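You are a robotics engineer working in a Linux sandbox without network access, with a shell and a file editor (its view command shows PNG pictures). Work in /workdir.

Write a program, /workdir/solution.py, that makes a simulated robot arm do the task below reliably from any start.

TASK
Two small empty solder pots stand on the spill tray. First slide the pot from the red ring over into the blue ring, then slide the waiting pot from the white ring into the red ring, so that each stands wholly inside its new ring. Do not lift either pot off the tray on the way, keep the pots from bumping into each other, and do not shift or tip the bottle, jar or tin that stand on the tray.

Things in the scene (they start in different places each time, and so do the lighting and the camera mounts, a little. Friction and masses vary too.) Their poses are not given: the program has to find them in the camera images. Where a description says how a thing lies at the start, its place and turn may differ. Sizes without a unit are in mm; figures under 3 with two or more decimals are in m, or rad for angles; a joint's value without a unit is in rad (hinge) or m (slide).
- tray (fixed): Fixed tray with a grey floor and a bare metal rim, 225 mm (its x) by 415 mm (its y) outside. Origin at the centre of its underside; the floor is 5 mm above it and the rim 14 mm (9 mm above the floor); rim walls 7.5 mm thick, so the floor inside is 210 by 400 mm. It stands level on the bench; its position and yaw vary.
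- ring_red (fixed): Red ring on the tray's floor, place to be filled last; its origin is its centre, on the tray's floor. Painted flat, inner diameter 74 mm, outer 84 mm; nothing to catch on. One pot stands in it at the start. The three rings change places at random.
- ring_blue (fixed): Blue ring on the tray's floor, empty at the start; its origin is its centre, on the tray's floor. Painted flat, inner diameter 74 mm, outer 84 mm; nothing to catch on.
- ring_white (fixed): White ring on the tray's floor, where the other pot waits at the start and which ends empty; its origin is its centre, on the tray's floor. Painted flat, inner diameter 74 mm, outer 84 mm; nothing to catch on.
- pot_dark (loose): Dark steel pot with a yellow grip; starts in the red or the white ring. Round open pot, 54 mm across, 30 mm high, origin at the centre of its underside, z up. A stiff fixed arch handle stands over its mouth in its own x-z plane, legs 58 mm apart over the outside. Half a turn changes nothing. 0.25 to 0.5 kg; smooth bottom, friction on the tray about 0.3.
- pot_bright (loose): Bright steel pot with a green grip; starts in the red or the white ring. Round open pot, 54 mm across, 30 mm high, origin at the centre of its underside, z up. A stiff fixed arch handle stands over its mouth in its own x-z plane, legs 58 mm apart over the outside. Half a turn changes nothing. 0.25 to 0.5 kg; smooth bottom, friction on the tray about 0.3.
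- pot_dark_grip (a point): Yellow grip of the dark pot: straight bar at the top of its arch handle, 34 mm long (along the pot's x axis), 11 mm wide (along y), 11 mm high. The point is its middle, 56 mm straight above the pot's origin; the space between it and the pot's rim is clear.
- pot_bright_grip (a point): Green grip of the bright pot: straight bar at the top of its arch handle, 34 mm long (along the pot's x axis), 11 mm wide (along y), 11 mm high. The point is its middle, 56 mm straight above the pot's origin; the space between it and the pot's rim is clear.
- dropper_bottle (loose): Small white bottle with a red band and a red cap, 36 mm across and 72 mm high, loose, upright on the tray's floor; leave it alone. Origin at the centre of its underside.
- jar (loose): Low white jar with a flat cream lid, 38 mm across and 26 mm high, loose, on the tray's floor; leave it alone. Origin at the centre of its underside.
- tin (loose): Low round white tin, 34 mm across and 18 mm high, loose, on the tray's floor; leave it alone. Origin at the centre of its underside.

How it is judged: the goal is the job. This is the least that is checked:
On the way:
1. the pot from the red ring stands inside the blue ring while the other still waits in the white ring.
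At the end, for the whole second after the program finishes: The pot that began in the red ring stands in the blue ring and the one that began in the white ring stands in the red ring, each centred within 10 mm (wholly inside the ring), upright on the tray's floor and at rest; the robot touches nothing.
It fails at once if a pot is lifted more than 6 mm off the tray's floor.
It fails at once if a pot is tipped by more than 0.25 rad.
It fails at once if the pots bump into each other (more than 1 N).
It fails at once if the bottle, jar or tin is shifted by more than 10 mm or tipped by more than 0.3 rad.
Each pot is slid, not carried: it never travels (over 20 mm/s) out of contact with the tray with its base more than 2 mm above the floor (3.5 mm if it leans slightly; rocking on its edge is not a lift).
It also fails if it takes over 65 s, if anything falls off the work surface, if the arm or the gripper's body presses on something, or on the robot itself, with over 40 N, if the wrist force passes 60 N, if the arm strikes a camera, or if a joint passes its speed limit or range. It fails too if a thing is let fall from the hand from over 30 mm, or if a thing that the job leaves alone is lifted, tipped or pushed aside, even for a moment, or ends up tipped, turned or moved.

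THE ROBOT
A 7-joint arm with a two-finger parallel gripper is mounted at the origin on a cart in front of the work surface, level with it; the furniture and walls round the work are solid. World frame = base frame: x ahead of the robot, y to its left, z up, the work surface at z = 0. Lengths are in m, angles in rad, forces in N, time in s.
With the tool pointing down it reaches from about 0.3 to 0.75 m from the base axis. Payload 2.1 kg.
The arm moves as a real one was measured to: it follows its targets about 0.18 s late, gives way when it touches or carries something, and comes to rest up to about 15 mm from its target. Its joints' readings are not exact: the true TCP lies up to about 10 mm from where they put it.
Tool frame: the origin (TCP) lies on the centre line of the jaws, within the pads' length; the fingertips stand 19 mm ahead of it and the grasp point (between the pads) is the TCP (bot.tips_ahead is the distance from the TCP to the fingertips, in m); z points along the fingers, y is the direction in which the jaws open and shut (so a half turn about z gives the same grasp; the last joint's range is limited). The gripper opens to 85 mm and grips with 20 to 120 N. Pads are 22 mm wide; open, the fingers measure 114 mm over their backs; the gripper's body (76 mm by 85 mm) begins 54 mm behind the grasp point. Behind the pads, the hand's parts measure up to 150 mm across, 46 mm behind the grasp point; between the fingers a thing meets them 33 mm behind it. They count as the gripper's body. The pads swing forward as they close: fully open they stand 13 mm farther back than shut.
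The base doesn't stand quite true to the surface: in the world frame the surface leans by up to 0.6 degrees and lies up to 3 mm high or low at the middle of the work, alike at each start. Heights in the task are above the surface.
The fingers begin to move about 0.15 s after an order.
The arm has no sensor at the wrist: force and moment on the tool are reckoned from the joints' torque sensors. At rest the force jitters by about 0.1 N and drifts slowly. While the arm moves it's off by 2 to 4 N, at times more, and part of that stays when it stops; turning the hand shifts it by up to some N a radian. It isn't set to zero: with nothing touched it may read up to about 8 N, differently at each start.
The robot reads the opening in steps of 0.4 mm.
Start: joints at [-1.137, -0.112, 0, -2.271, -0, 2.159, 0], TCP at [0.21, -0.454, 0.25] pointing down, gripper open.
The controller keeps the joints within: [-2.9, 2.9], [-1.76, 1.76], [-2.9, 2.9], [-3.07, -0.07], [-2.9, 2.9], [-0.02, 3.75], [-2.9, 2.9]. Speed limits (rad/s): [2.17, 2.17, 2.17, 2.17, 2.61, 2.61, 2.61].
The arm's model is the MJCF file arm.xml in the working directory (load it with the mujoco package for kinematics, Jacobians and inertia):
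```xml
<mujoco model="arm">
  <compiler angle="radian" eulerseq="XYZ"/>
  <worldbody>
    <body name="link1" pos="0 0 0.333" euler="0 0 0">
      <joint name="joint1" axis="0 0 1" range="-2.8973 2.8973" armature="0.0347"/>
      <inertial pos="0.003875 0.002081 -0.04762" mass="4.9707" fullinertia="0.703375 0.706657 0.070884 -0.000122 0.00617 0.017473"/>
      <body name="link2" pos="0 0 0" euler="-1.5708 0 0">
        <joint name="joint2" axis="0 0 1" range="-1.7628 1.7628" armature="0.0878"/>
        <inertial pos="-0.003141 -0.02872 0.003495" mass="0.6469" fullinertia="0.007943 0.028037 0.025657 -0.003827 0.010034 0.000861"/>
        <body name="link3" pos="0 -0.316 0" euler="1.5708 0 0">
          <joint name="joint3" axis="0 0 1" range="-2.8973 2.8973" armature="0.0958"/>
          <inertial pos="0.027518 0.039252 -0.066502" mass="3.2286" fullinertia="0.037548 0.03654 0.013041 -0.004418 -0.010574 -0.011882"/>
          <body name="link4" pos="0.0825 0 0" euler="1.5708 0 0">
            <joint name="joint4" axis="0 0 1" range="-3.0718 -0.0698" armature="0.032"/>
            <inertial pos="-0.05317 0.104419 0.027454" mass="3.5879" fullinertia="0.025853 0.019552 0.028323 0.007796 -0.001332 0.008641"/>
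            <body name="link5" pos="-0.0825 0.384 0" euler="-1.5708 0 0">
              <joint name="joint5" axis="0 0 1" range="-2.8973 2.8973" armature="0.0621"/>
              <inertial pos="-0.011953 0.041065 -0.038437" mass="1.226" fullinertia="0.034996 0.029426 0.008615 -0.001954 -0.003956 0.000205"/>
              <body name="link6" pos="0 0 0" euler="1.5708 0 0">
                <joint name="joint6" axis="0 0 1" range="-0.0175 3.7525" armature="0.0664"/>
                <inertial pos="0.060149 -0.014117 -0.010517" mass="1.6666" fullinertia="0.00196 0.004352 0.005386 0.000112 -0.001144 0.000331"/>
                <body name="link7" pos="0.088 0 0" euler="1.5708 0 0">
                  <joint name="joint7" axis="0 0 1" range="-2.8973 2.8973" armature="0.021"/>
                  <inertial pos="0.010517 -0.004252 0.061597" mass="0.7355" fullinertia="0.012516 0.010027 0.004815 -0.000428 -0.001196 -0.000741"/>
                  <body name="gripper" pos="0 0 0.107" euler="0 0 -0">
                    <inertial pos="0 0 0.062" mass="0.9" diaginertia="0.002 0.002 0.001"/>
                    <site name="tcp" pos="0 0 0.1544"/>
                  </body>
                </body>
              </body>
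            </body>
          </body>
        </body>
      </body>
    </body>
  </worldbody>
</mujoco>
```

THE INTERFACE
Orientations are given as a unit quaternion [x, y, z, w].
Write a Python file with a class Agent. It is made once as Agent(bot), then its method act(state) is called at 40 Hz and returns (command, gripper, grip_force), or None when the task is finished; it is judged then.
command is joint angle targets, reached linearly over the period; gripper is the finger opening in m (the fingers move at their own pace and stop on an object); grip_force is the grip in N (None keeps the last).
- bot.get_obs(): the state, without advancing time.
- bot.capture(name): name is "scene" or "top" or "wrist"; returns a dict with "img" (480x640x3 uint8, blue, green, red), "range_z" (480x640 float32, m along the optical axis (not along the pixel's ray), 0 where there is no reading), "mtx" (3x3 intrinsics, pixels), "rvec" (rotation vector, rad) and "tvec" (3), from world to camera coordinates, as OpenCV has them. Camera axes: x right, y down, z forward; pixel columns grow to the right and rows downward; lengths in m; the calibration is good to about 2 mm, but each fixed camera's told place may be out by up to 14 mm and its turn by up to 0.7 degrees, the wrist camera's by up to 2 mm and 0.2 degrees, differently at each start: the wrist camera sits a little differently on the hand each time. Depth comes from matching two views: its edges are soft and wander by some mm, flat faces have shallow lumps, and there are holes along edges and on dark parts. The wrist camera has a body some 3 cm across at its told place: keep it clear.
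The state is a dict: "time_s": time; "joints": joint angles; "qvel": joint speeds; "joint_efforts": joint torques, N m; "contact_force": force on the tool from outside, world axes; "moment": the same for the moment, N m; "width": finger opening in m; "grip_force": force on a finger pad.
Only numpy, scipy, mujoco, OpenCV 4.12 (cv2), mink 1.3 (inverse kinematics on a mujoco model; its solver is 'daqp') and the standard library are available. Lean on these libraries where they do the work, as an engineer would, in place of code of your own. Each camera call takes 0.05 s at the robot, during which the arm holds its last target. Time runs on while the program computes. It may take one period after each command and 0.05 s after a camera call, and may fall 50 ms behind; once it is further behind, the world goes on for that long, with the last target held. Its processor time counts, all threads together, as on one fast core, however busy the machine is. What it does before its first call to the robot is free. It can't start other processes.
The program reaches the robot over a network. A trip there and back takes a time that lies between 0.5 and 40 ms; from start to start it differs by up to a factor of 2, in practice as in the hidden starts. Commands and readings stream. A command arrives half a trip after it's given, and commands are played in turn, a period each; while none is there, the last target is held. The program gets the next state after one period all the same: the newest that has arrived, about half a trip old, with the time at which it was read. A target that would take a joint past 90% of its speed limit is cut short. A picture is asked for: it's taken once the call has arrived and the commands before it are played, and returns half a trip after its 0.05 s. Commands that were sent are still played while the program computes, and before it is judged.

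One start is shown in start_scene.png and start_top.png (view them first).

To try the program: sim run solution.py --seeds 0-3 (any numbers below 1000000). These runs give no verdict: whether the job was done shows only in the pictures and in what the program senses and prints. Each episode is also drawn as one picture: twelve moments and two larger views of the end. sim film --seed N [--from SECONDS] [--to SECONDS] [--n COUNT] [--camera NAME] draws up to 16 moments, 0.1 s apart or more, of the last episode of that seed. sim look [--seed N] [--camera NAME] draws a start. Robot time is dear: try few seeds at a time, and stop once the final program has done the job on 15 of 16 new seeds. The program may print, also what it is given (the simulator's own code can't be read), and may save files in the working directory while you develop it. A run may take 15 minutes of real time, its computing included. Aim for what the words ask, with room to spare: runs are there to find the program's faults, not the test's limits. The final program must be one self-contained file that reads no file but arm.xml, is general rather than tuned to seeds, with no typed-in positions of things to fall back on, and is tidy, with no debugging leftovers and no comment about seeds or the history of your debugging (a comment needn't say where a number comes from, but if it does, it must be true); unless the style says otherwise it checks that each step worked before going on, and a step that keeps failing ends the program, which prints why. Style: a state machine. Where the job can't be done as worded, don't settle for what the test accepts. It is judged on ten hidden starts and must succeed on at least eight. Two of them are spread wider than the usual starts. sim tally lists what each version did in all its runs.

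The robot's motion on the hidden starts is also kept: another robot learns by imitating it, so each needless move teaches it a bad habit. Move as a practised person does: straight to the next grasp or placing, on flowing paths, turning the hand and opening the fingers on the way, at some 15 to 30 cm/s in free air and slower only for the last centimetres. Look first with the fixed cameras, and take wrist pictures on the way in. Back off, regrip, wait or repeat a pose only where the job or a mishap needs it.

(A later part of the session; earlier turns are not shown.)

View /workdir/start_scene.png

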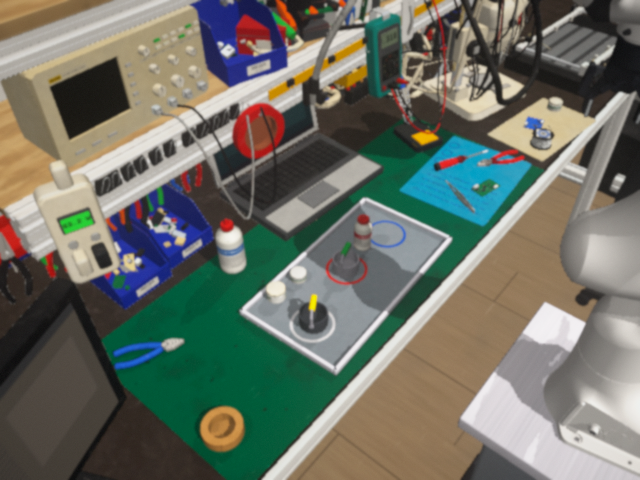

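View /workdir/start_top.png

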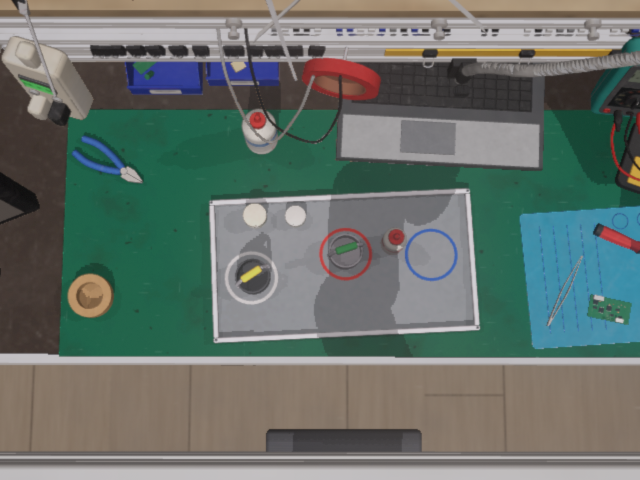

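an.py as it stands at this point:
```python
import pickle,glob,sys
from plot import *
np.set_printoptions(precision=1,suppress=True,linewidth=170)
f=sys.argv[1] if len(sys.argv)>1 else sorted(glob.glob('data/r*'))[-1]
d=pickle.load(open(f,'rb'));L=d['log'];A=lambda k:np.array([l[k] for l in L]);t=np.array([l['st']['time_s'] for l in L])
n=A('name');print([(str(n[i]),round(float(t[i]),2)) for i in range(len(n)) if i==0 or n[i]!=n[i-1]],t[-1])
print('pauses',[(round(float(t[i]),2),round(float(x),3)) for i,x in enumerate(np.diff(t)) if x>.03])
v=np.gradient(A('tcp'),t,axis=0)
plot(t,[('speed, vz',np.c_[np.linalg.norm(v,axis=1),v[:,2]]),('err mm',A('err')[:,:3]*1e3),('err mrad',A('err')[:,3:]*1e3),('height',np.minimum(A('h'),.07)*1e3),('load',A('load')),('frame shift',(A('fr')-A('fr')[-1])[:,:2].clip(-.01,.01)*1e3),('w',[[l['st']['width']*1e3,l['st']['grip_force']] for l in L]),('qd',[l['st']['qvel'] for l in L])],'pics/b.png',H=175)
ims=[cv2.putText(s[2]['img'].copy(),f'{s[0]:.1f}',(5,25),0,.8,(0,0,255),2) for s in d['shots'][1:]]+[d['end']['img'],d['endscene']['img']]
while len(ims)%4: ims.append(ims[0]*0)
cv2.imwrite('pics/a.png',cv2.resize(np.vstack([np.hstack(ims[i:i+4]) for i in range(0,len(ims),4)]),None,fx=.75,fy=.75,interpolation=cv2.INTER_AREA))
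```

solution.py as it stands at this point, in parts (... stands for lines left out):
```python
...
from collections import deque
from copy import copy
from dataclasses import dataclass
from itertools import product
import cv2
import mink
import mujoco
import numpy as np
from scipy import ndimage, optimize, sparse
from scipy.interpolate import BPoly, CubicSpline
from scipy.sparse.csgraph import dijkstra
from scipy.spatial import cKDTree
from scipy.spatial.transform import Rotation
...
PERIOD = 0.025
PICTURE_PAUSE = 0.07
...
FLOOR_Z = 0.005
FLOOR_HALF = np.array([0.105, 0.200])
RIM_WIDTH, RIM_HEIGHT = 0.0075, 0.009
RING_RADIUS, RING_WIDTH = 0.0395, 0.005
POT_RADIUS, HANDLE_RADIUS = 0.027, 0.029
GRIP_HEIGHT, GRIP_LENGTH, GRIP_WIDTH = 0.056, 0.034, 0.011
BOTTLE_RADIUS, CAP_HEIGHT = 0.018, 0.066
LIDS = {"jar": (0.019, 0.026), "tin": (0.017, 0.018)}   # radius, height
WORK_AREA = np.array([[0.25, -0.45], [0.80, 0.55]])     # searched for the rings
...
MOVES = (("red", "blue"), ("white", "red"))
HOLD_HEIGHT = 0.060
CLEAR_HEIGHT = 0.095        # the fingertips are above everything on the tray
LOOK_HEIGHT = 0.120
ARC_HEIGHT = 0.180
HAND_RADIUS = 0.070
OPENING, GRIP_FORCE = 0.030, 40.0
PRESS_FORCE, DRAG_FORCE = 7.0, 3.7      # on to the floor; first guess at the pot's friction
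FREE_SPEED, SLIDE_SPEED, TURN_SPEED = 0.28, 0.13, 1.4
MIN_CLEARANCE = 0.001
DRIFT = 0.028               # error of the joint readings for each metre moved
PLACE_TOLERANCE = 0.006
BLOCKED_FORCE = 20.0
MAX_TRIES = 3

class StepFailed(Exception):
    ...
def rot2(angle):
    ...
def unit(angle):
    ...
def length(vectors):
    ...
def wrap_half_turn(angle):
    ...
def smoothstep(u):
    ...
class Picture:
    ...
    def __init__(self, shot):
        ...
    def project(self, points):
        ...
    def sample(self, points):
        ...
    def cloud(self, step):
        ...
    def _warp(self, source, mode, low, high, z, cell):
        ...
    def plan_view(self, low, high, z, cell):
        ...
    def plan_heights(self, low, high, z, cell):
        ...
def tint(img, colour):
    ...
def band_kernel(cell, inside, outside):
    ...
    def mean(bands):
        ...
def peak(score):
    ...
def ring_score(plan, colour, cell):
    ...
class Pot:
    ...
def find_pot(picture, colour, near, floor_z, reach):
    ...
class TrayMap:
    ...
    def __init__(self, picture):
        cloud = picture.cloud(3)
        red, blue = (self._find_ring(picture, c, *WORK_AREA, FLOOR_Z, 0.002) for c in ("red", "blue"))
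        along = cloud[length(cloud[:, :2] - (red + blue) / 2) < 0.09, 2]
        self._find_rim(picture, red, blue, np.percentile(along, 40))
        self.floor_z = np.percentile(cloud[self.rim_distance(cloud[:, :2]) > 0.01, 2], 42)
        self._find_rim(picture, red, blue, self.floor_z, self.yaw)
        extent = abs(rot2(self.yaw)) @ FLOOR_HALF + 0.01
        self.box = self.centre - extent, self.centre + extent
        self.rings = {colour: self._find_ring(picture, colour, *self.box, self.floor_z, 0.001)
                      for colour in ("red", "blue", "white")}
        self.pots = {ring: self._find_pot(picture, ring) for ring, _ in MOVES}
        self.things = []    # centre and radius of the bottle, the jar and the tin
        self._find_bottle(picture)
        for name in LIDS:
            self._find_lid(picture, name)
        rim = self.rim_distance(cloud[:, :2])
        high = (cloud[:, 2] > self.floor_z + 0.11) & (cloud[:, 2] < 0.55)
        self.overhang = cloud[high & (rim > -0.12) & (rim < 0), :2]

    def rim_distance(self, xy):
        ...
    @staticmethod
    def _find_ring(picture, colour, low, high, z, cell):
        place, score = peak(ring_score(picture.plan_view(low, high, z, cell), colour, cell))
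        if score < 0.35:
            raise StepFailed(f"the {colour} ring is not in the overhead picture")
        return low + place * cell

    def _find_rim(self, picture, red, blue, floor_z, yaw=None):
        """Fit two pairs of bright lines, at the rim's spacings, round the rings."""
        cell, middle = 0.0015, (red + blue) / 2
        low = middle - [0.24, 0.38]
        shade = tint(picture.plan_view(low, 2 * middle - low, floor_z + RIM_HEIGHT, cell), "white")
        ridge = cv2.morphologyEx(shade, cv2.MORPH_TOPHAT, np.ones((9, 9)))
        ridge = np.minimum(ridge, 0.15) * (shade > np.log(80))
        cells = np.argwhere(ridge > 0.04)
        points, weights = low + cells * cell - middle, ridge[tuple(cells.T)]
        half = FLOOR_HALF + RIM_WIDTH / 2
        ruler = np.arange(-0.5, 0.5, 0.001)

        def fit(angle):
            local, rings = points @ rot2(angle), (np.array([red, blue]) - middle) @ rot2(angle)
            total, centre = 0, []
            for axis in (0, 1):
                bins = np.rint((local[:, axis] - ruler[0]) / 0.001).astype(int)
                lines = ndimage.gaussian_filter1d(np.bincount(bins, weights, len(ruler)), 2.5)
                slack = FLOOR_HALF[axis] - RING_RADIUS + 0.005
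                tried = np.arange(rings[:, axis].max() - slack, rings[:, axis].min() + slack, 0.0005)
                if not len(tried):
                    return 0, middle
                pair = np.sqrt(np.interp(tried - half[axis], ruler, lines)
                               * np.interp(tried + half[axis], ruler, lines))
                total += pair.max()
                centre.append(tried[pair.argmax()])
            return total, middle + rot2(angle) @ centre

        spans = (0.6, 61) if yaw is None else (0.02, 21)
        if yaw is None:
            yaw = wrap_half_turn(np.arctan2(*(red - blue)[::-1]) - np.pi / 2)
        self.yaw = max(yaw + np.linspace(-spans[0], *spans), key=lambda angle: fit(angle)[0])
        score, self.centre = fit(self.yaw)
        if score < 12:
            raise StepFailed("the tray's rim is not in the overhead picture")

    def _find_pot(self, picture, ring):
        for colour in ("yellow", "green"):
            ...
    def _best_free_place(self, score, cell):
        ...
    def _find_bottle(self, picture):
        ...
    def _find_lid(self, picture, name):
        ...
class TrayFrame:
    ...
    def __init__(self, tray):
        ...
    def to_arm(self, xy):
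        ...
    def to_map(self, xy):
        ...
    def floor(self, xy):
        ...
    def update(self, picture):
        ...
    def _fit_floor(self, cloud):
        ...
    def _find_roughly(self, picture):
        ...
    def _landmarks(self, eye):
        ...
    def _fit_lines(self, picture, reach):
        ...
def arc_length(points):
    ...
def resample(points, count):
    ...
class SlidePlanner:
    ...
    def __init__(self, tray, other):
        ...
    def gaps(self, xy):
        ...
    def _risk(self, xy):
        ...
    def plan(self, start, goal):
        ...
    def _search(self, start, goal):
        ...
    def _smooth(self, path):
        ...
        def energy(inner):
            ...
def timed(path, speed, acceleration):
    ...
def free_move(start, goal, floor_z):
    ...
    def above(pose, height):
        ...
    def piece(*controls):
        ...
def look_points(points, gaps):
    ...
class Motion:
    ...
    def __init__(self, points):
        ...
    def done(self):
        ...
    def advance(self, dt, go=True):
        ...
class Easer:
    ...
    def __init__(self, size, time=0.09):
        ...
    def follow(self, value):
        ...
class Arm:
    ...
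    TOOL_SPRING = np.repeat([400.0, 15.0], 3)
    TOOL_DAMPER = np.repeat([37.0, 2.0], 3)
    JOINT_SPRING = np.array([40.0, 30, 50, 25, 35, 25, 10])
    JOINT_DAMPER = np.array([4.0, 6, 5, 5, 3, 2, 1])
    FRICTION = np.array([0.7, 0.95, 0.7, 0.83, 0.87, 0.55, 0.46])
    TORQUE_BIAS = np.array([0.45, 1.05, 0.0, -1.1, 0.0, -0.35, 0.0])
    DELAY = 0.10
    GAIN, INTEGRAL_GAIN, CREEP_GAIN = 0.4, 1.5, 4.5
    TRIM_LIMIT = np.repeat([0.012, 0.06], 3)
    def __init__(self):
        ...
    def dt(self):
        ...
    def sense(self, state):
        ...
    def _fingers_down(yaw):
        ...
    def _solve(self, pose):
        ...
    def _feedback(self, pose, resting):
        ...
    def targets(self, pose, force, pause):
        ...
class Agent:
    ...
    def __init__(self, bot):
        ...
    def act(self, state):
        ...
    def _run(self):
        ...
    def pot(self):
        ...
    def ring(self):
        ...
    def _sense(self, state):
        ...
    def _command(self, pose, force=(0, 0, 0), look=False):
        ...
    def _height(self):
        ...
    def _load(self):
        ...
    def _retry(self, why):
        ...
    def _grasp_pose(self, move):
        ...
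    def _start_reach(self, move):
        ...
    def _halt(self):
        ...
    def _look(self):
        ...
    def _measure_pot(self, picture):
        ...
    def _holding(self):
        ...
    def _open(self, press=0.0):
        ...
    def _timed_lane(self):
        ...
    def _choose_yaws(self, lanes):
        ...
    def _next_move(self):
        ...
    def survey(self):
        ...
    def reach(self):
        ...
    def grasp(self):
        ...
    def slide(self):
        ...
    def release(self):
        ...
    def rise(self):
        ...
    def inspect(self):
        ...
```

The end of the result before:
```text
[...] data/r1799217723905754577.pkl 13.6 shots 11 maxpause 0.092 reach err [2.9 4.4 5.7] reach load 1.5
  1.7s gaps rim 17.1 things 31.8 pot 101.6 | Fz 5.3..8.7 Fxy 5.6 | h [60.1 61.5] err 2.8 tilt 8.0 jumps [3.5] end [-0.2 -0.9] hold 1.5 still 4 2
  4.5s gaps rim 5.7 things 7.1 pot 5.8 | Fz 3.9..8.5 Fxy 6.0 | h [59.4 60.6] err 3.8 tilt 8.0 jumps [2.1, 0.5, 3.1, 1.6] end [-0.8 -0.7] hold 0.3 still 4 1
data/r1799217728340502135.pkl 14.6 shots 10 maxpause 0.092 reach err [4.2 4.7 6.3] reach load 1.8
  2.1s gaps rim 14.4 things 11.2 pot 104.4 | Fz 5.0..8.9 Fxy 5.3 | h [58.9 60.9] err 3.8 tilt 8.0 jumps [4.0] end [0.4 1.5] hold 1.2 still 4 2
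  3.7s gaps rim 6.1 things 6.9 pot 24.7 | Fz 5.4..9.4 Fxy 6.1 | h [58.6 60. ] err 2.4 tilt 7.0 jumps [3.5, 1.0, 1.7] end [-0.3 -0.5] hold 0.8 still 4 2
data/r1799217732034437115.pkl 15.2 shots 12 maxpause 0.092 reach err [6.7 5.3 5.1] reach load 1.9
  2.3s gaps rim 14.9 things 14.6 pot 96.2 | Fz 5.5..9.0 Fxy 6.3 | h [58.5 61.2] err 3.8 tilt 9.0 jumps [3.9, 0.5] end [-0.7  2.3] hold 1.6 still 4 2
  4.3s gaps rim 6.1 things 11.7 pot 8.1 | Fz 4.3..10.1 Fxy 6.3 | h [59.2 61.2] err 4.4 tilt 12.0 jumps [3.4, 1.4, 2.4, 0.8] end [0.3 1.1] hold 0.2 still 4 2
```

```bash
cd /workdir; sim tally; python an.py data/r1799217723905754577.pkl
```

View /workdir/pics/a.png

View /workdir/pics/b.png

```bash
cd /workdir; sed -n '/^# -* the arm/,$p' solution.py; awk 'length>110' solution.py
```

```text
version 1, grab.py: 12 runs, on seeds 0-11; peak wrist force 0 N, highest fall 0 mm, largest shift of a thing to be left alone 0 mm
version 2, exp1.py: 2 runs, on seeds 0-1; peak wrist force 2 N, highest fall 0 mm, largest shift of a thing to be left alone 0 mm
version 3, dev.py: 1 runs, on seeds 0; peak wrist force 10 N, highest fall 0 mm, largest shift of a thing to be left alone 0 mm
version 4, dev.py: 3 runs, on seeds 1-3; peak wrist force 11 N, highest fall 0 mm, largest shift of a thing to be left alone 0 mm
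version 5, dev.py: 4 runs, on seeds 4-7; peak wrist force 11 N, highest fall 0 mm, largest shift of a thing to be left alone 0 mm
The program as it stands hasn't run.
[('survey', 0.0), ('reach', 0.23), ('grasp', 3.18), ('slide', 3.48), ('release', 5.25), ('rise', 5.5), ('reach', 6.02), ('grasp', 7.67), ('slide', 7.97), ('release', 12.51), ('inspect', 12.76)] 13.5583
pauses [(0.0, 0.225), (1.9, 0.092), (2.29, 0.092), (4.68, 0.092), (5.92, 0.092), (6.82, 0.083), (8.85, 0.083), (9.48, 0.083), (11.27, 0.083), (11.95, 0.083)]
```

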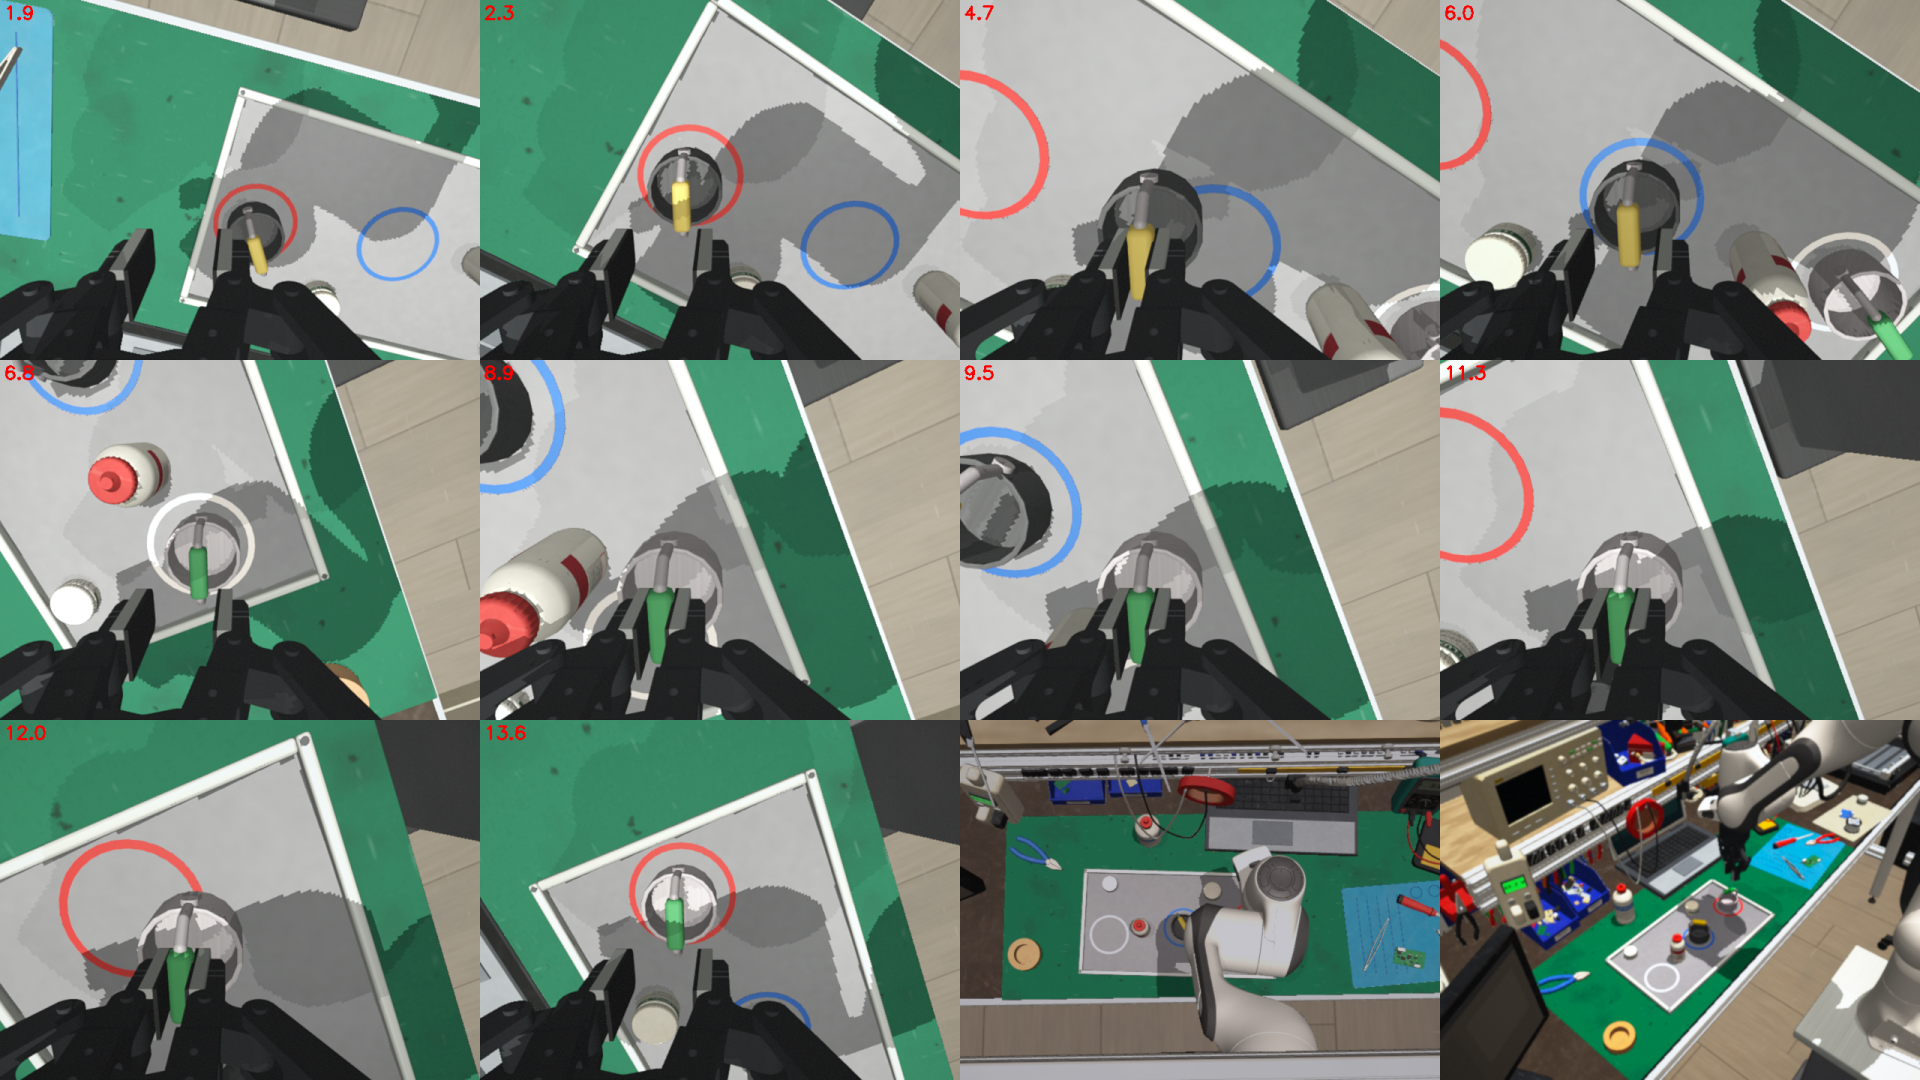

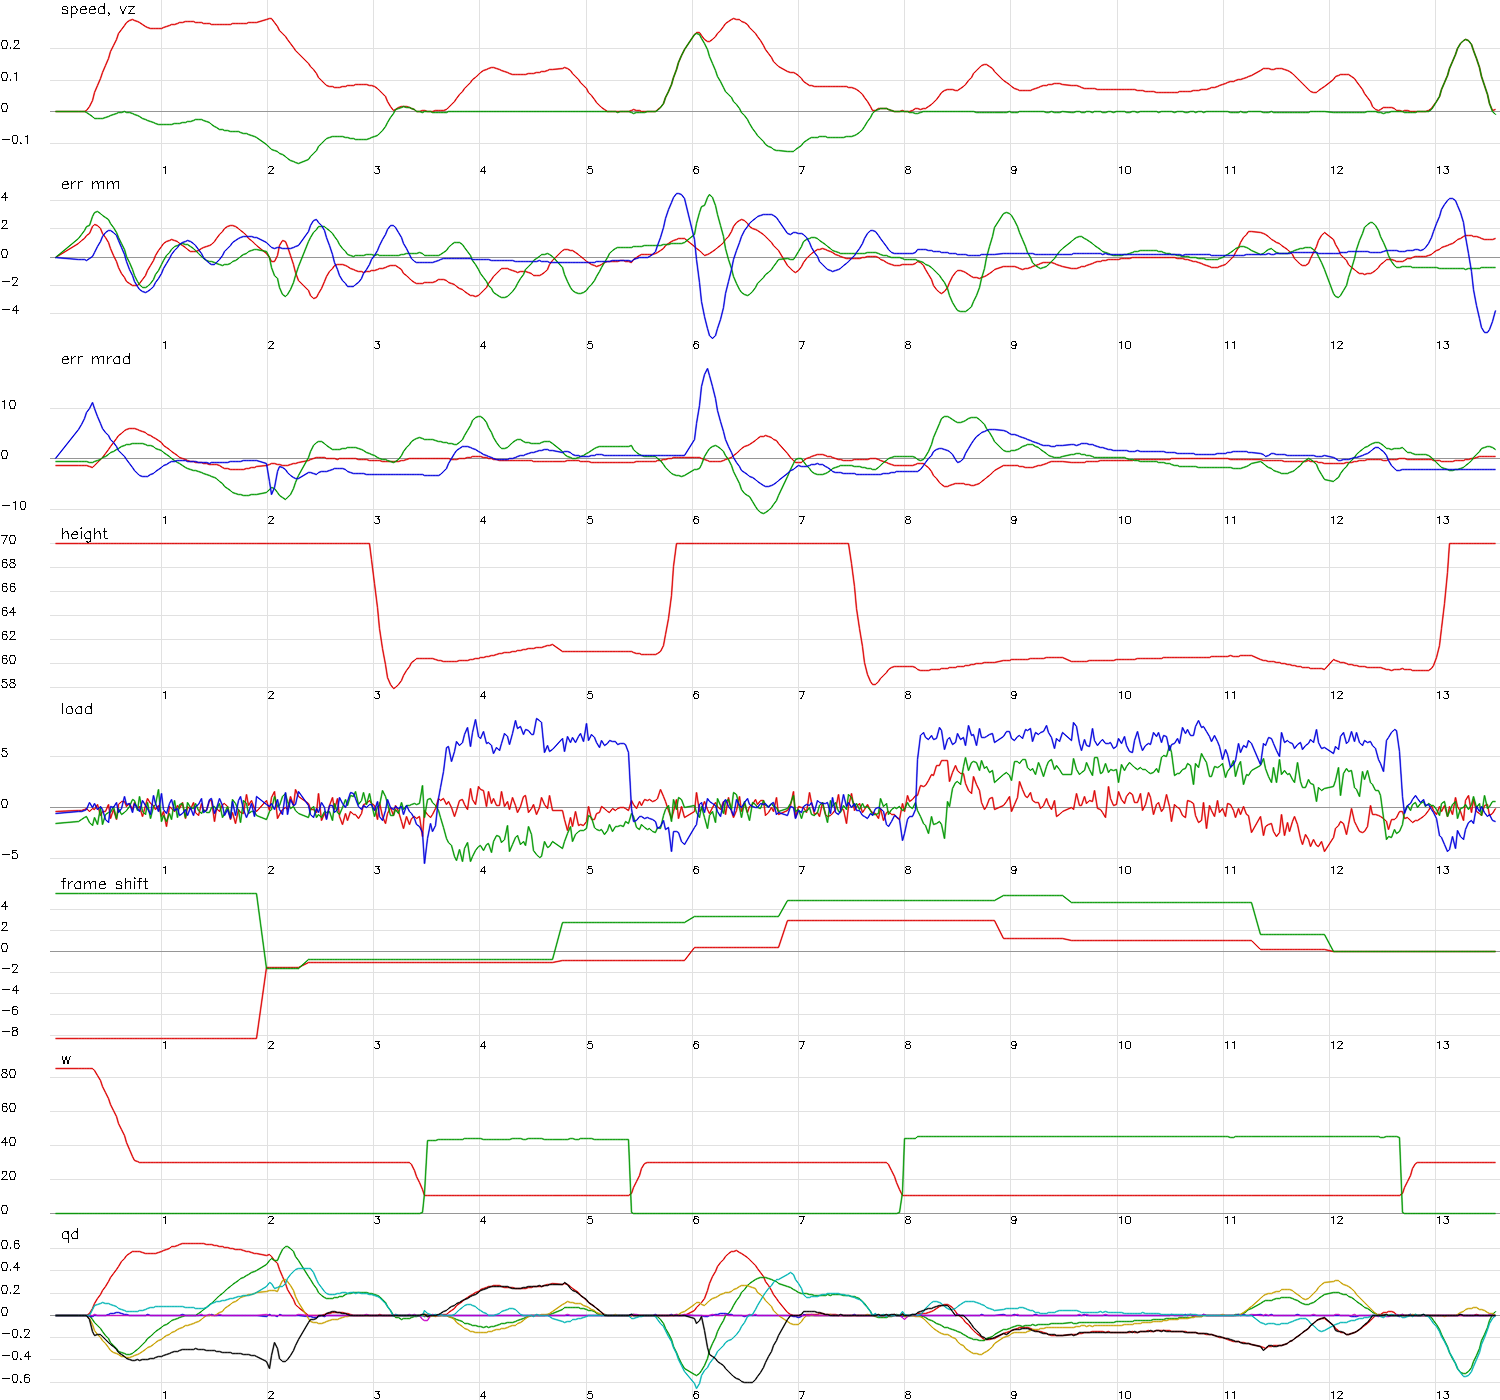

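```text
# ---------------------------------------------------------------- the arm

class Arm:
    """Turns a stream of hand poses into joint targets that the soft arm follows closely.

    The arm acts as springs and dampers, at the tool and in the joints, with dry
    friction.  The targets lead the poses by what that model asks for, and feedback
    on the hand's pose takes up the rest.
    """

    TOOL_SPRING = np.repeat([400.0, 15.0], 3)
    TOOL_DAMPER = np.repeat([37.0, 2.0], 3)
    JOINT_SPRING = np.array([40.0, 30, 50, 25, 35, 25, 10])
    JOINT_DAMPER = np.array([4.0, 6, 5, 5, 3, 2, 1])
    FRICTION = np.array([0.7, 0.95, 0.7, 0.83, 0.87, 0.55, 0.46])
    TORQUE_BIAS = np.array([0.45, 1.05, 0.0, -1.1, 0.0, -0.35, 0.0])
    DELAY = 0.10
    GAIN, INTEGRAL_GAIN, CREEP_GAIN = 0.4, 1.5, 4.5
    TRIM_LIMIT = np.repeat([0.012, 0.06], 3)

    def __init__(self):
        self.model = mujoco.MjModel.from_xml_path("arm.xml")
        self.planned, self.actual = mink.Configuration(self.model), mink.Configuration(self.model)
        self.hand_task = mink.FrameTask("tcp", "site", position_cost=1.0, orientation_cost=1.0)
        self.elbow_task = mink.PostureTask(self.model, cost=[0, 0, 0.3, 0, 0, 0, 0])
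        self.elbow_task.set_target(np.zeros(7))
        self.limits = [mink.ConfigurationLimit(self.model, min_distance_from_limits=0.05)]
        self.speed, self.acceleration = np.zeros(7), np.zeros(7)
        self.trim, self.error, self.bias_share = np.zeros(6), np.zeros(6), 0.0
        self.history = deque(maxlen=20)
        self.pose = self.tcp = self.rotation = self.time = None

    @property
    def dt(self):
        """The time since the last command, which is longer after a picture."""
        since = self.time - (self.history[-1][0] - self.DELAY) if self.history else 0
        return np.clip(since, PERIOD, 5 * PERIOD)

    def sense(self, state):
        self.time = state["time_s"]
        self.actual.update(np.asarray(state["joints"]))
        hand = self.actual.get_transform_frame_to_world("tcp", "site")
        self.tcp, self.rotation = hand.translation(), hand.rotation().as_matrix()
        if self.pose is None:
            self.pose = np.r_[self.tcp, np.arctan2(self.rotation[1, 0], self.rotation[0, 0])]
            self.planned.update(self.actual.q)
            self._solve(self.pose)

    @staticmethod
    def _fingers_down(yaw):
        return Rotation.from_euler("xz", [np.pi, yaw]).as_matrix()

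    def _solve(self, pose):
        turn = mink.SO3.from_matrix(self._fingers_down(pose[3]))
        self.hand_task.set_target(mink.SE3.from_rotation_and_translation(turn, pose[:3]))
        for _ in range(2):
            step = mink.solve_ik(self.planned, [self.hand_task, self.elbow_task], 1.0, "daqp",
                                 damping=1e-6, limits=self.limits)
            self.planned.integrate_inplace(step, 1.0)
        return self.planned.q

    def _feedback(self, pose, resting):
        """The pose error to act on; the height is left free while the hand rests on a pot."""
        self.history.append((self.time + self.DELAY, *pose))
        times, *columns = np.array(self.history).T
        due = [np.interp(self.time, times, column) for column in columns]
        twist = Rotation.from_matrix(self._fingers_down(due[3]) @ self.rotation.T).as_rotvec()
        self.error = np.r_[due[:3] - self.tcp, twist]
        error = np.clip(self.error, -self.TRIM_LIMIT, self.TRIM_LIMIT)
        if resting:
            error[2] = 0
            self.trim[2] *= 0.9
        self.trim = np.clip(self.trim + self.INTEGRAL_GAIN * PERIOD * error, -self.TRIM_LIMIT, self.TRIM_LIMIT)
        return error

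    def targets(self, pose, force, pause):
        """Joint targets that take the hand to `pose` while it exerts `force`.

        If a `pause` will follow, for which they are held, they aim at its middle.
        """
        self.pose, before, dt = pose, self.planned.q, self.dt
        joints = self._solve(pose)
        speed = (joints - before) / dt
        self.acceleration += 0.5 * ((speed - self.speed) / dt - self.acceleration)
        self.speed = speed
        self.bias_share = min(self.bias_share + PERIOD / 0.3, 1)

        data, jacobian, inertial = self.planned.data, np.zeros((6, 7)), np.zeros(7)
        mujoco.mj_forward(self.model, data)
        mujoco.mj_jacSite(self.model, data, jacobian[:3], jacobian[3:], self.model.site("tcp").id)
        mujoco.mj_mulM(self.model, data, inertial, self.acceleration)
        spring = np.diag(self.JOINT_SPRING) + jacobian.T * self.TOOL_SPRING @ jacobian
        damper = np.diag(self.JOINT_DAMPER) + jacobian.T * self.TOOL_DAMPER @ jacobian
        inverse = np.linalg.pinv(jacobian)
        error = self._feedback(pose, resting=force[2] < 0)
        wanted = speed + self.CREEP_GAIN * inverse @ error
        torque = (inertial + damper @ speed + self.FRICTION * np.tanh(wanted / 0.025)
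                  - self.bias_share * self.TORQUE_BIAS + jacobian[:3].T @ force)
        return (joints + speed * pause / 2 + np.linalg.solve(spring, torque)
                + inverse @ (self.trim + self.GAIN * error))


# ---------------------------------------------------------------- the job

class Agent:
    """The state machine.  A state is a generator that yields one command each
    period and returns the next state."""

    def __init__(self, bot):
        self.bot, self.arm = bot, Arm()
        self.state = self.tray = self.frame = None
        self.yaws = []                      # the hand's yaw for each move
        self.planner = self.lane = None     # for the slide at hand
        self.move, self.tries = 0, 0
        self.motion = None                  # the free move under way, if any
        self.hold = np.zeros(2)             # the held pot's centre, from the TCP
        self.force_zero = np.zeros(3)
        self.opening = OPENING
        self.machine = self._run()

    def act(self, state):
        self._sense(state)
        return next(self.machine, None)

    def _run(self):
        step = self.survey
        try:
            while step:
                step = yield from step()
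            print("Done: both pots stand in their new rings.")
        except StepFailed as failure:
            print(f"Stopped in {step.__name__.upper()}: {failure}.")

    # -- helpers

    @property
    def pot(self):
        return self.tray.pots[MOVES[self.move][0]]

    @property
    def ring(self):
        return self.tray.rings[MOVES[self.move][1]]

    def _sense(self, state):
        self.state = state
        self.arm.sense(state)

    def _command(self, pose, force=(0, 0, 0), look=False):
        """The command for this period; `look` says that a picture will follow it."""
        return self.arm.targets(pose, force, PICTURE_PAUSE * look), self.opening, GRIP_FORCE

    def _height(self):
        return self.arm.tcp[2] - self.frame.floor(self.arm.tcp[:2])

    def _load(self):
        return np.asarray(self.state["contact_force"]) - self.force_zero

    def _retry(self, why):
        self.tries += 1
        if self.tries >= MAX_TRIES:
            raise StepFailed(f"{why}, after {MAX_TRIES} tries")
        print(f"Trying again: {why}.")

    def _grasp_pose(self, move):
        pot = self.tray.pots[MOVES[move][0]]
        xy = self.frame.to_arm(pot.xy)
        yaw = self.yaws[move] + wrap_half_turn(pot.yaw + self.frame.turn - self.yaws[move])
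        return np.r_[xy, self.frame.floor(xy) + HOLD_HEIGHT, yaw]

    def _start_reach(self, move):
        goal = self._grasp_pose(move)
        self.motion = Motion(free_move(self.arm.pose, goal, goal[2] - HOLD_HEIGHT))

    def _halt(self):
        """Ease the free move to a stop and drop it."""
        offset = self.arm.pose - self.motion.advance(0)
        while self.motion.rate > 0:
            yield self._command(self.motion.advance(self.arm.dt, go=False) + offset)
        self.motion = None

    def _look(self):
        """Take a wrist picture and match the map to it; gives the picture if it matched."""
        picture = Picture(self.bot.capture("wrist"))
        self._sense(self.bot.get_obs())
        return picture if self.frame.update(picture) else None

    def _measure_pot(self, picture):
        """Put the pot on the map where a matched picture shows it; tells if it was seen."""
        near = self.frame.to_arm(self.pot.xy)
        seen = picture and find_pot(picture, self.pot.colour, near, self.frame.floor(near), 0.025)
        if seen:
            self.pot.xy, self.pot.yaw = self.frame.to_map(seen.xy), seen.yaw - self.frame.turn
        return bool(seen)

    def _holding(self):
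        return abs(self.state["width"] - GRIP_WIDTH) < 0.004 and self.state["grip_force"] > 10

    def _open(self, press=0.0):
        self.opening = OPENING
        for tick in range(int(1.2 / PERIOD)):
            yield self._command(self.arm.pose, (0, 0, -press * max(1 - (tick + 1) * PERIOD / 0.1, 0)))
            if self.state["width"] > GRIP_WIDTH + 0.008:
                return
        raise StepFailed("the fingers do not open")

    def _timed_lane(self):
        """The lane, begun just where the held pot is and timed, and the gap at each point."""
        s = arc_length(self.lane)
        offset = self.frame.to_map(self.arm.pose[:2] + self.hold) - self.lane[0]
        lane = self.lane + np.outer(1 - smoothstep(s / min(0.06, s[-1])), offset)
        speed = np.interp(self.planner.gaps(lane).min(0), [0.005, 0.018], [0.06, SLIDE_SPEED])
        points = timed(lane, speed, 0.3)
        return points, self.planner.gaps(points).min(0)

    def _choose_yaws(self, lanes):
        """The least turning that keeps the last joint in range and the camera off the shelves."""
        options = []
        for (ring, _), lane in zip(MOVES, lanes):
            bearings = np.arctan2(lane[:, 1], lane[:, 0])
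            yaws = wrap_half_turn(self.tray.pots[ring].yaw) + np.array([-np.pi, 0, np.pi])
            options.append([y for y in yaws if abs(y) < 2.1 and abs(y - bearings).max() < 2.5])
        return min(product(*options), key=lambda y: abs(np.diff([self.arm.pose[3], *y])).sum())

    def _next_move(self):
        print(f"The pot with the {self.pot.colour} grip stands in the {MOVES[self.move][1]} ring, "
              f"{1000 * length(self.pot.xy - self.ring):.1f} mm off centre.")
        if self.move + 1 == len(MOVES):
            return None
        self.move, self.tries = self.move + 1, 0
        return self.reach

    # -- states

    def survey(self):
        """Map the tray from above and see that both slides can be made before anything moves."""
        while self.tray is None:
            try:
                self.tray = TrayMap(Picture(self.bot.capture("top")))
            except StepFailed as failure:
                self._retry(failure)
        self.tries, self.frame = 0, TrayFrame(self.tray)
        pots, rings = self.tray.pots, self.tray.rings
        self.yaws = self._choose_yaws([
            SlidePlanner(self.tray, pots["white"].xy).plan(pots["red"].xy, rings["blue"]),
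            SlidePlanner(self.tray, rings["blue"]).plan(pots["white"].xy, rings["red"])])
        yield self._command(self.arm.pose)
        return self.reach

    def reach(self):
        """Bring the open fingers down astride the grip, aiming by pictures on the way in."""
        if self.motion is None:
            self._start_reach(self.move)
        motion, easer = self.motion, Easer(4)
        far_look_due, looked, matched, waited = not self.frame.measured, False, False, 0
        while waited * PERIOD < 3:
            goal, height = self._grasp_pose(self.move), self._height()
            miss = length(self.arm.tcp[:2] - goal[:2])
            if motion.done and miss < 0.003 and abs(height - HOLD_HEIGHT) < 0.004:
                self.motion = None
                return self.grasp
            if height > CLEAR_HEIGHT:
                self.force_zero += 0.2 * self._load()
            elif looked and self._load()[2] > 10:
                self._retry("the fingers came down on something")
                yield from self._halt()
                return self.reach

            # The fingertips go past the grip only when they are known to be in line with it.
            entering = looked and CLEAR_HEIGHT - 0.012 < height < CLEAR_HEIGHT + 0.010
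            go = not (looked and not matched or entering and miss > 0.007)
            waited += not go or motion.done
            pose = motion.advance(self.arm.dt, go) + easer.follow(goal - motion.points[-1])
            descending = length(pose[:2] - goal[:2]) < 0.03 and pose[2] < self.arm.pose[2]
            far_look = far_look_due and miss < 0.09
            near_look = not looked and descending and pose[2] - goal[2] < LOOK_HEIGHT - HOLD_HEIGHT + 0.005
            yield self._command(pose, look=far_look or near_look)
            look_again = looked and not matched and motion.rate == 0
            if look_again:
                self._retry("the tray is not recognised below the hand")
            if near_look or look_again:
                picture = self._look()
                self._measure_pot(picture)
                far_look_due, looked, matched = False, True, picture is not None
            elif far_look:
                far_look_due = False
                self._look()
        raise StepFailed("the hand does not settle over the grip")

    def grasp(self):
        """Close on the grip, plan the lane meanwhile, and check that the grip is held."""
        self.opening = 0.0
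        yield self._command(self.arm.pose)
        other, = (pot for pot in self.tray.pots.values() if pot is not self.pot)
        self.planner = SlidePlanner(self.tray, other.xy)
        self.lane = self.planner.plan(self.pot.xy, self.ring)
        for _ in range(int(1.2 / PERIOD)):
            yield self._command(self.arm.pose)
            if self._holding():
                bar = unit(self.arm.pose[3])
                self.hold = bar * (bar @ (self.frame.to_arm(self.pot.xy) - self.arm.tcp[:2]))
                return self.slide
        yield from self._open()
        self._retry("the fingers did not close on the grip")
        return self.reach

    def slide(self):
        """Press the pot on to the floor and slide it along its lane into the ring."""
        arm, frame = self.arm, self.frame
        points, gaps = self._timed_lane()
        looks, motion, easer = look_points(points, gaps), Motion(points), Easer(2, 0.1)
        first_frame, drag, began = copy(frame), DRAG_FORCE, arm.time
        while arm.time - began < len(points) * PERIOD + 1.5:
            self.pot.xy = frame.to_map(arm.tcp[:2] + self.hold)
            if motion.done and length(self.pot.xy - self.ring) < 0.003:
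                break
            if not self._holding():
                yield from self._open()
                self._retry("the grip slipped from the fingers")
                return self.reach
            if length(self._load()[:2]) > BLOCKED_FORCE or length(arm.error[:2]) > 0.015:
                yield from self._open()
                raise StepFailed("the pot is blocked")

            point = motion.advance(arm.dt)
            xy = first_frame.to_arm(point)
            xy += easer.follow(frame.to_arm(point) - xy) - self.hold
            wanted = (xy - arm.pose[:2]) / arm.dt + arm.CREEP_GAIN * arm.error[:2]
            heading = wanted / np.hypot(length(wanted), 0.005)
            drag = np.clip(drag + 600 * PERIOD * heading @ arm.error[:2], 1.5, 7)
            press = PRESS_FORCE * smoothstep((arm.time - began + PERIOD) / 0.1)
            # The pot sets the hand's height, so the planned height follows the measured one.
            z = arm.pose[2] + 0.04 * (arm.tcp[2] - arm.pose[2])
            look = bool(looks) and motion.index >= looks[0]
            yield self._command(np.r_[xy, z, arm.pose[3]], np.r_[drag * heading, -press], look)
            if look:
                looks.pop(0)
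                self._look()
        return self.release

    def release(self):
        """Ease off the pressure and open the fingers."""
        yield from self._open(PRESS_FORCE)
        return self.rise if self.move + 1 < len(MOVES) else self.inspect

    def rise(self):
        """Set off for the next pot, and check this one in a picture on the way up."""
        self._start_reach(self.move + 1)
        look = False
        while not look:
            look = self.motion.done or self._height() > CLEAR_HEIGHT - 0.015
            yield self._command(self.motion.advance(self.arm.dt), look=look)
        if self._measure_pot(self._look()) and length(self.pot.xy - self.ring) < PLACE_TOLERANCE:
            return self._next_move()
        yield from self._halt()
        return self.inspect

    def inspect(self):
        """Lift the hand to above the pot and check that it stands in its ring."""
        xy = self.frame.to_arm(self.pot.xy) if self._height() > CLEAR_HEIGHT else self.arm.pose[:2]
        above = np.r_[xy, self.frame.floor(xy) + LOOK_HEIGHT + 0.01 + 0.02 * self.tries, self.arm.pose[3]]
        for pose in timed(np.linspace(self.arm.pose, above, 60), FREE_SPEED, 0.7):
            yield self._command(pose)
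        if not self._measure_pot(self._look()):
            self._retry("the pot is not seen after letting go")
            return self.inspect
        miss = length(self.pot.xy - self.ring)
        if miss >= PLACE_TOLERANCE:
            self._retry(f"the pot stands {1000 * miss:.0f} mm off its ring's centre")
            return self.reach
        return self._next_move()
    landing = np.interp(height, [HOLD_HEIGHT + 0.01, LOOK_HEIGHT, LOOK_HEIGHT + 0.04], [0.07, 0.12, FREE_SPEED])
        self.trim = np.clip(self.trim + self.INTEGRAL_GAIN * PERIOD * error, -self.TRIM_LIMIT, self.TRIM_LIMIT)
```

```bash
cd /workdir; head -8 ed.py > ed4.py; cat >> ed4.py <<'E'
rep("""    landing = np.interp(height, [HOLD_HEIGHT + 0.01, LOOK_HEIGHT, LOOK_HEIGHT + 0.04], [0.07, 0.12, FREE_SPEED])
""","""    landing = np.interp(height, [HOLD_HEIGHT + 0.01, LOOK_HEIGHT, LOOK_HEIGHT + 0.04],
                        [0.07, 0.13, FREE_SPEED])
""")
rep("""        self.trim = np.clip(self.trim + self.INTEGRAL_GAIN * PERIOD * error, -self.TRIM_LIMIT, self.TRIM_LIMIT)
""","""        self.trim += self.INTEGRAL_GAIN * PERIOD * error
        self.trim = np.clip(self.trim, -self.TRIM_LIMIT, self.TRIM_LIMIT)
""")
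rep("drag + 600 * PERIOD","drag + DRAG_GAIN * PERIOD")
rep("PRESS_FORCE, DRAG_FORCE = 7.0, 3.7      # on to the floor; first guess at the pot's friction\n","""PRESS_FORCE = 7.0           # keeps the held pot on the floor
DRAG_FORCE = 3.7            # first guess at the pot's friction
DRAG_GAIN = 600.0           # adapts that guess to the pot's lag, in N per m and s
""")
rep("""        spans = (0.6, 61) if yaw is None else (0.02, 21)
        if yaw is None:
            yaw = wrap_half_turn(np.arctan2(*(red - blue)[::-1]) - np.pi / 2)
        self.yaw = max(yaw + np.linspace(-spans[0], *spans), key=lambda angle: fit(angle)[0])
""","""        self.yaw = max(yaws, key=lambda angle: fit(angle)[0])
""")
rep("def _find_rim(self, picture, red, blue, floor_z, yaw=None):","def _find_rim(self, picture, red, blue, floor_z, yaws):")
rep("at the rim's spacings, round the rings.","at the rim's spacings and one of `yaws`, round the rings.")
rep("""        along = cloud[length(cloud[:, :2] - (red + blue) / 2) < 0.09, 2]
        self._find_rim(picture, red, blue, np.percentile(along, 40))
""","""        rough_z = np.percentile(cloud[length(cloud[:, :2] - (red + blue) / 2) < 0.09, 2], 40)
        rough_yaw = wrap_half_turn(np.arctan2(*(red - blue)[::-1]) - np.pi / 2)
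        self._find_rim(picture, red, blue, rough_z, rough_yaw + np.linspace(-0.8, 0.8, 81))
""")
rep("self.floor_z, self.yaw)","self.floor_z, self.yaw + np.linspace(-0.02, 0.02, 21))")
rep("""            wanted = (xy - arm.pose[:2])""","""            # The push against the pot's friction points the way it has yet to go.
            wanted = (xy - arm.pose[:2])""")
rep("        wanted = speed + self.CREEP","        # Friction is offset toward the pose even at rest, lest the arm stick short of it.\n        wanted = speed + self.CREEP")
open('solution.py','w').write(s)
E
python ed4.py; python t1.py 'data/g*' | head -3; cat solution.py wrap.txt > dev.py; sim run dev.py --seeds 100-107 | grep -v drawn; python summ.py 8
```

```text
0.60 0.60 [0.4641 0.0154] 0.019 0.0075 329 [ 7.6  8.  22.5 31.9]
0.95 0.70 [ 0.4976 -0.0031] -0.108 0.0094 1054 [12.2 20.3 14.9 26.3]
0.88 0.52 [0.4732 0.1611] 0.09 0.0008 1093 [24.3 32.5 17.6 19.1]
seed 100: ran (14.9 s, 0.17 s of it while the program computed)
  peaks (forces smoothed over 0.04 s; joint_speed as a share of its limit): {'wrist_N': 9.01, 'joint_speed': 0.36}
  printed:
    The pot with the yellow grip stands in the blue ring, 0.3 mm off centre.
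    The pot with the green grip stands in the red ring, 2.0 mm off centre.
    Done: both pots stand in their new rings.
    data/r1799217921851431429.pkl
seed 101: ran (13.98 s, 0.11 s of it while the program computed)
  peaks (forces smoothed over 0.04 s; joint_speed as a share of its limit): {'wrist_N': 11.12, 'joint_speed': 0.32}
  printed:
    The pot with the green grip stands in the blue ring, 3.1 mm off centre.
    The pot with the yellow grip stands in the red ring, 2.7 mm off centre.
    Done: both pots stand in their new rings.
    data/r1799217897080559229.pkl
seed 102: ran (14.14 s, 0.19 s of it while the program computed)
  peaks (forces smoothed over 0.04 s; joint_speed as a share of its limit): {'wrist_N': 9.27, 'joint_speed': 0.32}
  printed:
    The pot with the yellow grip stands in the blue ring, 0.7 mm off centre.
    The pot with the green grip stands in the red ring, 1.9 mm off centre.
    Done: both pots stand in their new rings.
    data/r1799217890087589554.pkl
seed 103: ran (14.11 s, 0.21 s of it while the program computed)
  peaks (forces smoothed over 0.04 s; joint_speed as a share of its limit): {'wrist_N': 8.47, 'joint_speed': 0.31}
  printed:
    The pot with the yellow grip stands in the blue ring, 1.9 mm off centre.
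    The pot with the green grip stands in the red ring, 2.9 mm off centre.
    Done: both pots stand in their new rings.
    data/r1799217896914616279.pkl
seed 104: ran (15.59 s, 0.13 s of it while the program computed)
  peaks (forces smoothed over 0.04 s; joint_speed as a share of its limit): {'wrist_N': 8.8, 'joint_speed': 0.37}
  printed:
    The pot with the green grip stands in the blue ring, 2.5 mm off centre.
    The pot with the yellow grip stands in the red ring, 1.9 mm off centre.
    Done: both pots stand in their new rings.
    data/r1799217955497919412.pkl
seed 105: ran (14.24 s, 0.15 s of it while the program computed)
  peaks (forces smoothed over 0.04 s; joint_speed as a share of its limit): {'wrist_N': 9.02, 'joint_speed': 0.47}
  printed:
    The pot with the yellow grip stands in the blue ring, 1.7 mm off centre.
    The pot with the green grip stands in the red ring, 1.5 mm off centre.
    Done: both pots stand in their new rings.
    data/r1799217975812684221.pkl
seed 106: ran (15.89 s, 0.07 s of it while the program computed)
  peaks (forces smoothed over 0.04 s; joint_speed as a share of its limit): {'wrist_N': 14.66, 'joint_speed': 0.34}
  printed:
    The pot with the yellow grip stands in the blue ring, 1.8 mm off centre.
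    The pot with the green grip stands in the red ring, 2.9 mm off centre.
    Done: both pots stand in their new rings.
    data/r1799217966319288052.pkl
seed 107: ran (16.02 s, 0.08 s of it while the program computed)
  peaks (forces smoothed over 0.04 s; joint_speed as a share of its limit): {'wrist_N': 9.51, 'joint_speed': 0.69}
  printed:
    The pot with the green grip stands in the blue ring, 1.9 mm off centre.
    The pot with the yellow grip stands in the red ring, 1.6 mm off centre.
    Done: both pots stand in their new rings.
    data/r1799217983588236871.pkl
8 run
data/r1799217890087589554.pkl 12.6 shots 9 maxpause 0.092 reach err [2.7 5.1 4.1] reach load 1.8
  1.9s gaps rim 21.0 things 13.9 pot 111.2 | Fz 5.5..8.8 Fxy 5.7 | h [59.4 60.9] err 3.1 tilt 9.0 jumps [2.4] end [0.2 0.9] hold 0.8 still 4 2
  2.4s gaps rim 18.8 things 21.7 pot 82.8 | Fz 4.6..8.7 Fxy 6.4 | h [58.  60.1] err 2.9 tilt 8.0 jumps [1.5, 1.7] end [ 1.2 -0.1] hold 0.4 still 4 2
data/r1799217896914616279.pkl 12.6 shots 9 maxpause 0.092 reach err [4.  6.2 4. ] reach load 2.1
  2.2s gaps rim 20.8 things 14.2 pot 84.7 | Fz 5.2..8.0 Fxy 5.8 | h [57.9 60.7] err 3.2 tilt 11.0 jumps [4.3] end [-1.  -0.2] hold 0.2 still 4 2
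  2.4s gaps rim 22.9 things 17.1 pot 88.5 | Fz 3.8..8.2 Fxy 5.8 | h [58.8 60.1] err 6.0 tilt 15.0 jumps [2.3, 1.4] end [-0.8  0.8] hold 0.3 still 5 2
data/r1799217897080559229.pkl 12.5 shots 10 maxpause 0.092 reach err [4.5 5.4 4.3] reach load 1.8
  2.2s gaps rim 26.8 things 21.8 pot 91.0 | Fz -2.6..18.7 Fxy 9.7 | h [59.8 60.9] err 5.7 tilt 16.0 jumps [3.2, 1.4] end [-0.2  1.6] hold 1.8 still 4 1
  2.2s gaps rim 16.0 things 17.5 pot 96.6 | Fz -2.3..13.6 Fxy 8.0 | h [58.9 59.9] err 5.6 tilt 16.0 jumps [2.7, 1.3] end [-0.3  1.2] hold 0.2 still 4 2
data/r1799217921851431429.pkl 13.4 shots 10 maxpause 0.092 reach err [5.1 5.4 4.1] reach load 1.6
  2.5s gaps rim 19.2 things 23.3 pot 91.8 | Fz 4.1..8.1 Fxy 5.1 | h [59.1 61. ] err 6.4 tilt 16.0 jumps [3.4, 1.1] end [-0.   0.6] hold 0.6 still 4 2
  2.6s gaps rim 20.6 things 19.9 pot 100.6 | Fz 5.0..8.9 Fxy 6.3 | h [59.1 60.7] err 5.8 tilt 15.0 jumps [2.0, 1.4] end [0.8 0.6] hold 0.8 still 4 3
data/r1799217955497919412.pkl 14.1 shots 11 maxpause 0.092 reach err [6.3 4.5 6.3] reach load 1.8
  3.7s gaps rim 9.2 things 7.4 pot 14.8 | Fz 3.5..7.9 Fxy 5.9 | h [59.4 60.7] err 5.5 tilt 14.0 jumps [2.4, 2.1, 3.0] end [-0.8  0.5] hold 0.1 still 4 2
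  2.3s gaps rim 16.8 things 8.1 pot 96.6 | Fz 4.9..9.7 Fxy 5.1 | h [59. 61.] err 4.5 tilt 7.0 jumps [1.5, 2.0] end [ 0.5 -0.1] hold 0.5 still 5 2
data/r1799217966319288052.pkl 14.4 shots 11 maxpause 0.092 reach err [4.5 4.8 5.8] reach load 1.5
  2.2s gaps rim 18.4 things 12.4 pot 97.7 | Fz -4.5..26.0 Fxy 12.2 | h [58.3 61. ] err 4.0 tilt 13.0 jumps [3.3] end [-0.4  0.4] hold 1.0 still 4 2
  4.4s gaps rim 7.4 things 9.4 pot 8.2 | Fz 4.1..10.0 Fxy 7.0 | h [59.5 61.5] err 4.7 tilt 15.0 jumps [3.0, 2.1, 3.1, 0.6] end [-0.3 -0.2] hold 0.7 still 4 2
data/r1799217975812684221.pkl 12.7 shots 9 maxpause 0.092 reach err [3.  6.  4.4] reach load 1.7
  2.1s gaps rim 22.4 things 23.1 pot 88.2 | Fz 5.1..8.9 Fxy 6.3 | h [60.2 61.9] err 4.5 tilt 13.0 jumps [4.4] end [ 0.6 -0.8] hold 1.8 still 4 2
  2.3s gaps rim 22.3 things 18.9 pot 89.1 | Fz 4.4..9.2 Fxy 6.0 | h [59.  60.9] err 4.2 tilt 14.0 jumps [4.1, 0.7] end [-0.7 -0.7] hold 0.4 still 5 3
data/r1799217983588236871.pkl 14.5 shots 11 maxpause 0.092 reach err [4.1 4.3 6.2] reach load 1.5
  3.8s gaps rim 7.9 things 10.4 pot 28.1 | Fz 2.7..7.7 Fxy 5.7 | h [60. 61.] err 3.9 tilt 11.0 jumps [2.2, 1.4, 3.5] end [0.9 0.9] hold 1.6 still 4 1
  2.5s gaps rim 16.6 things 14.2 pot 95.7 | Fz 4.7..9.5 Fxy 6.5 | h [59.1 61.2] err 4.8 tilt 14.0 jumps [4.4, 1.2] end [2.1 1.4] hold 0.8 still 4 2
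```

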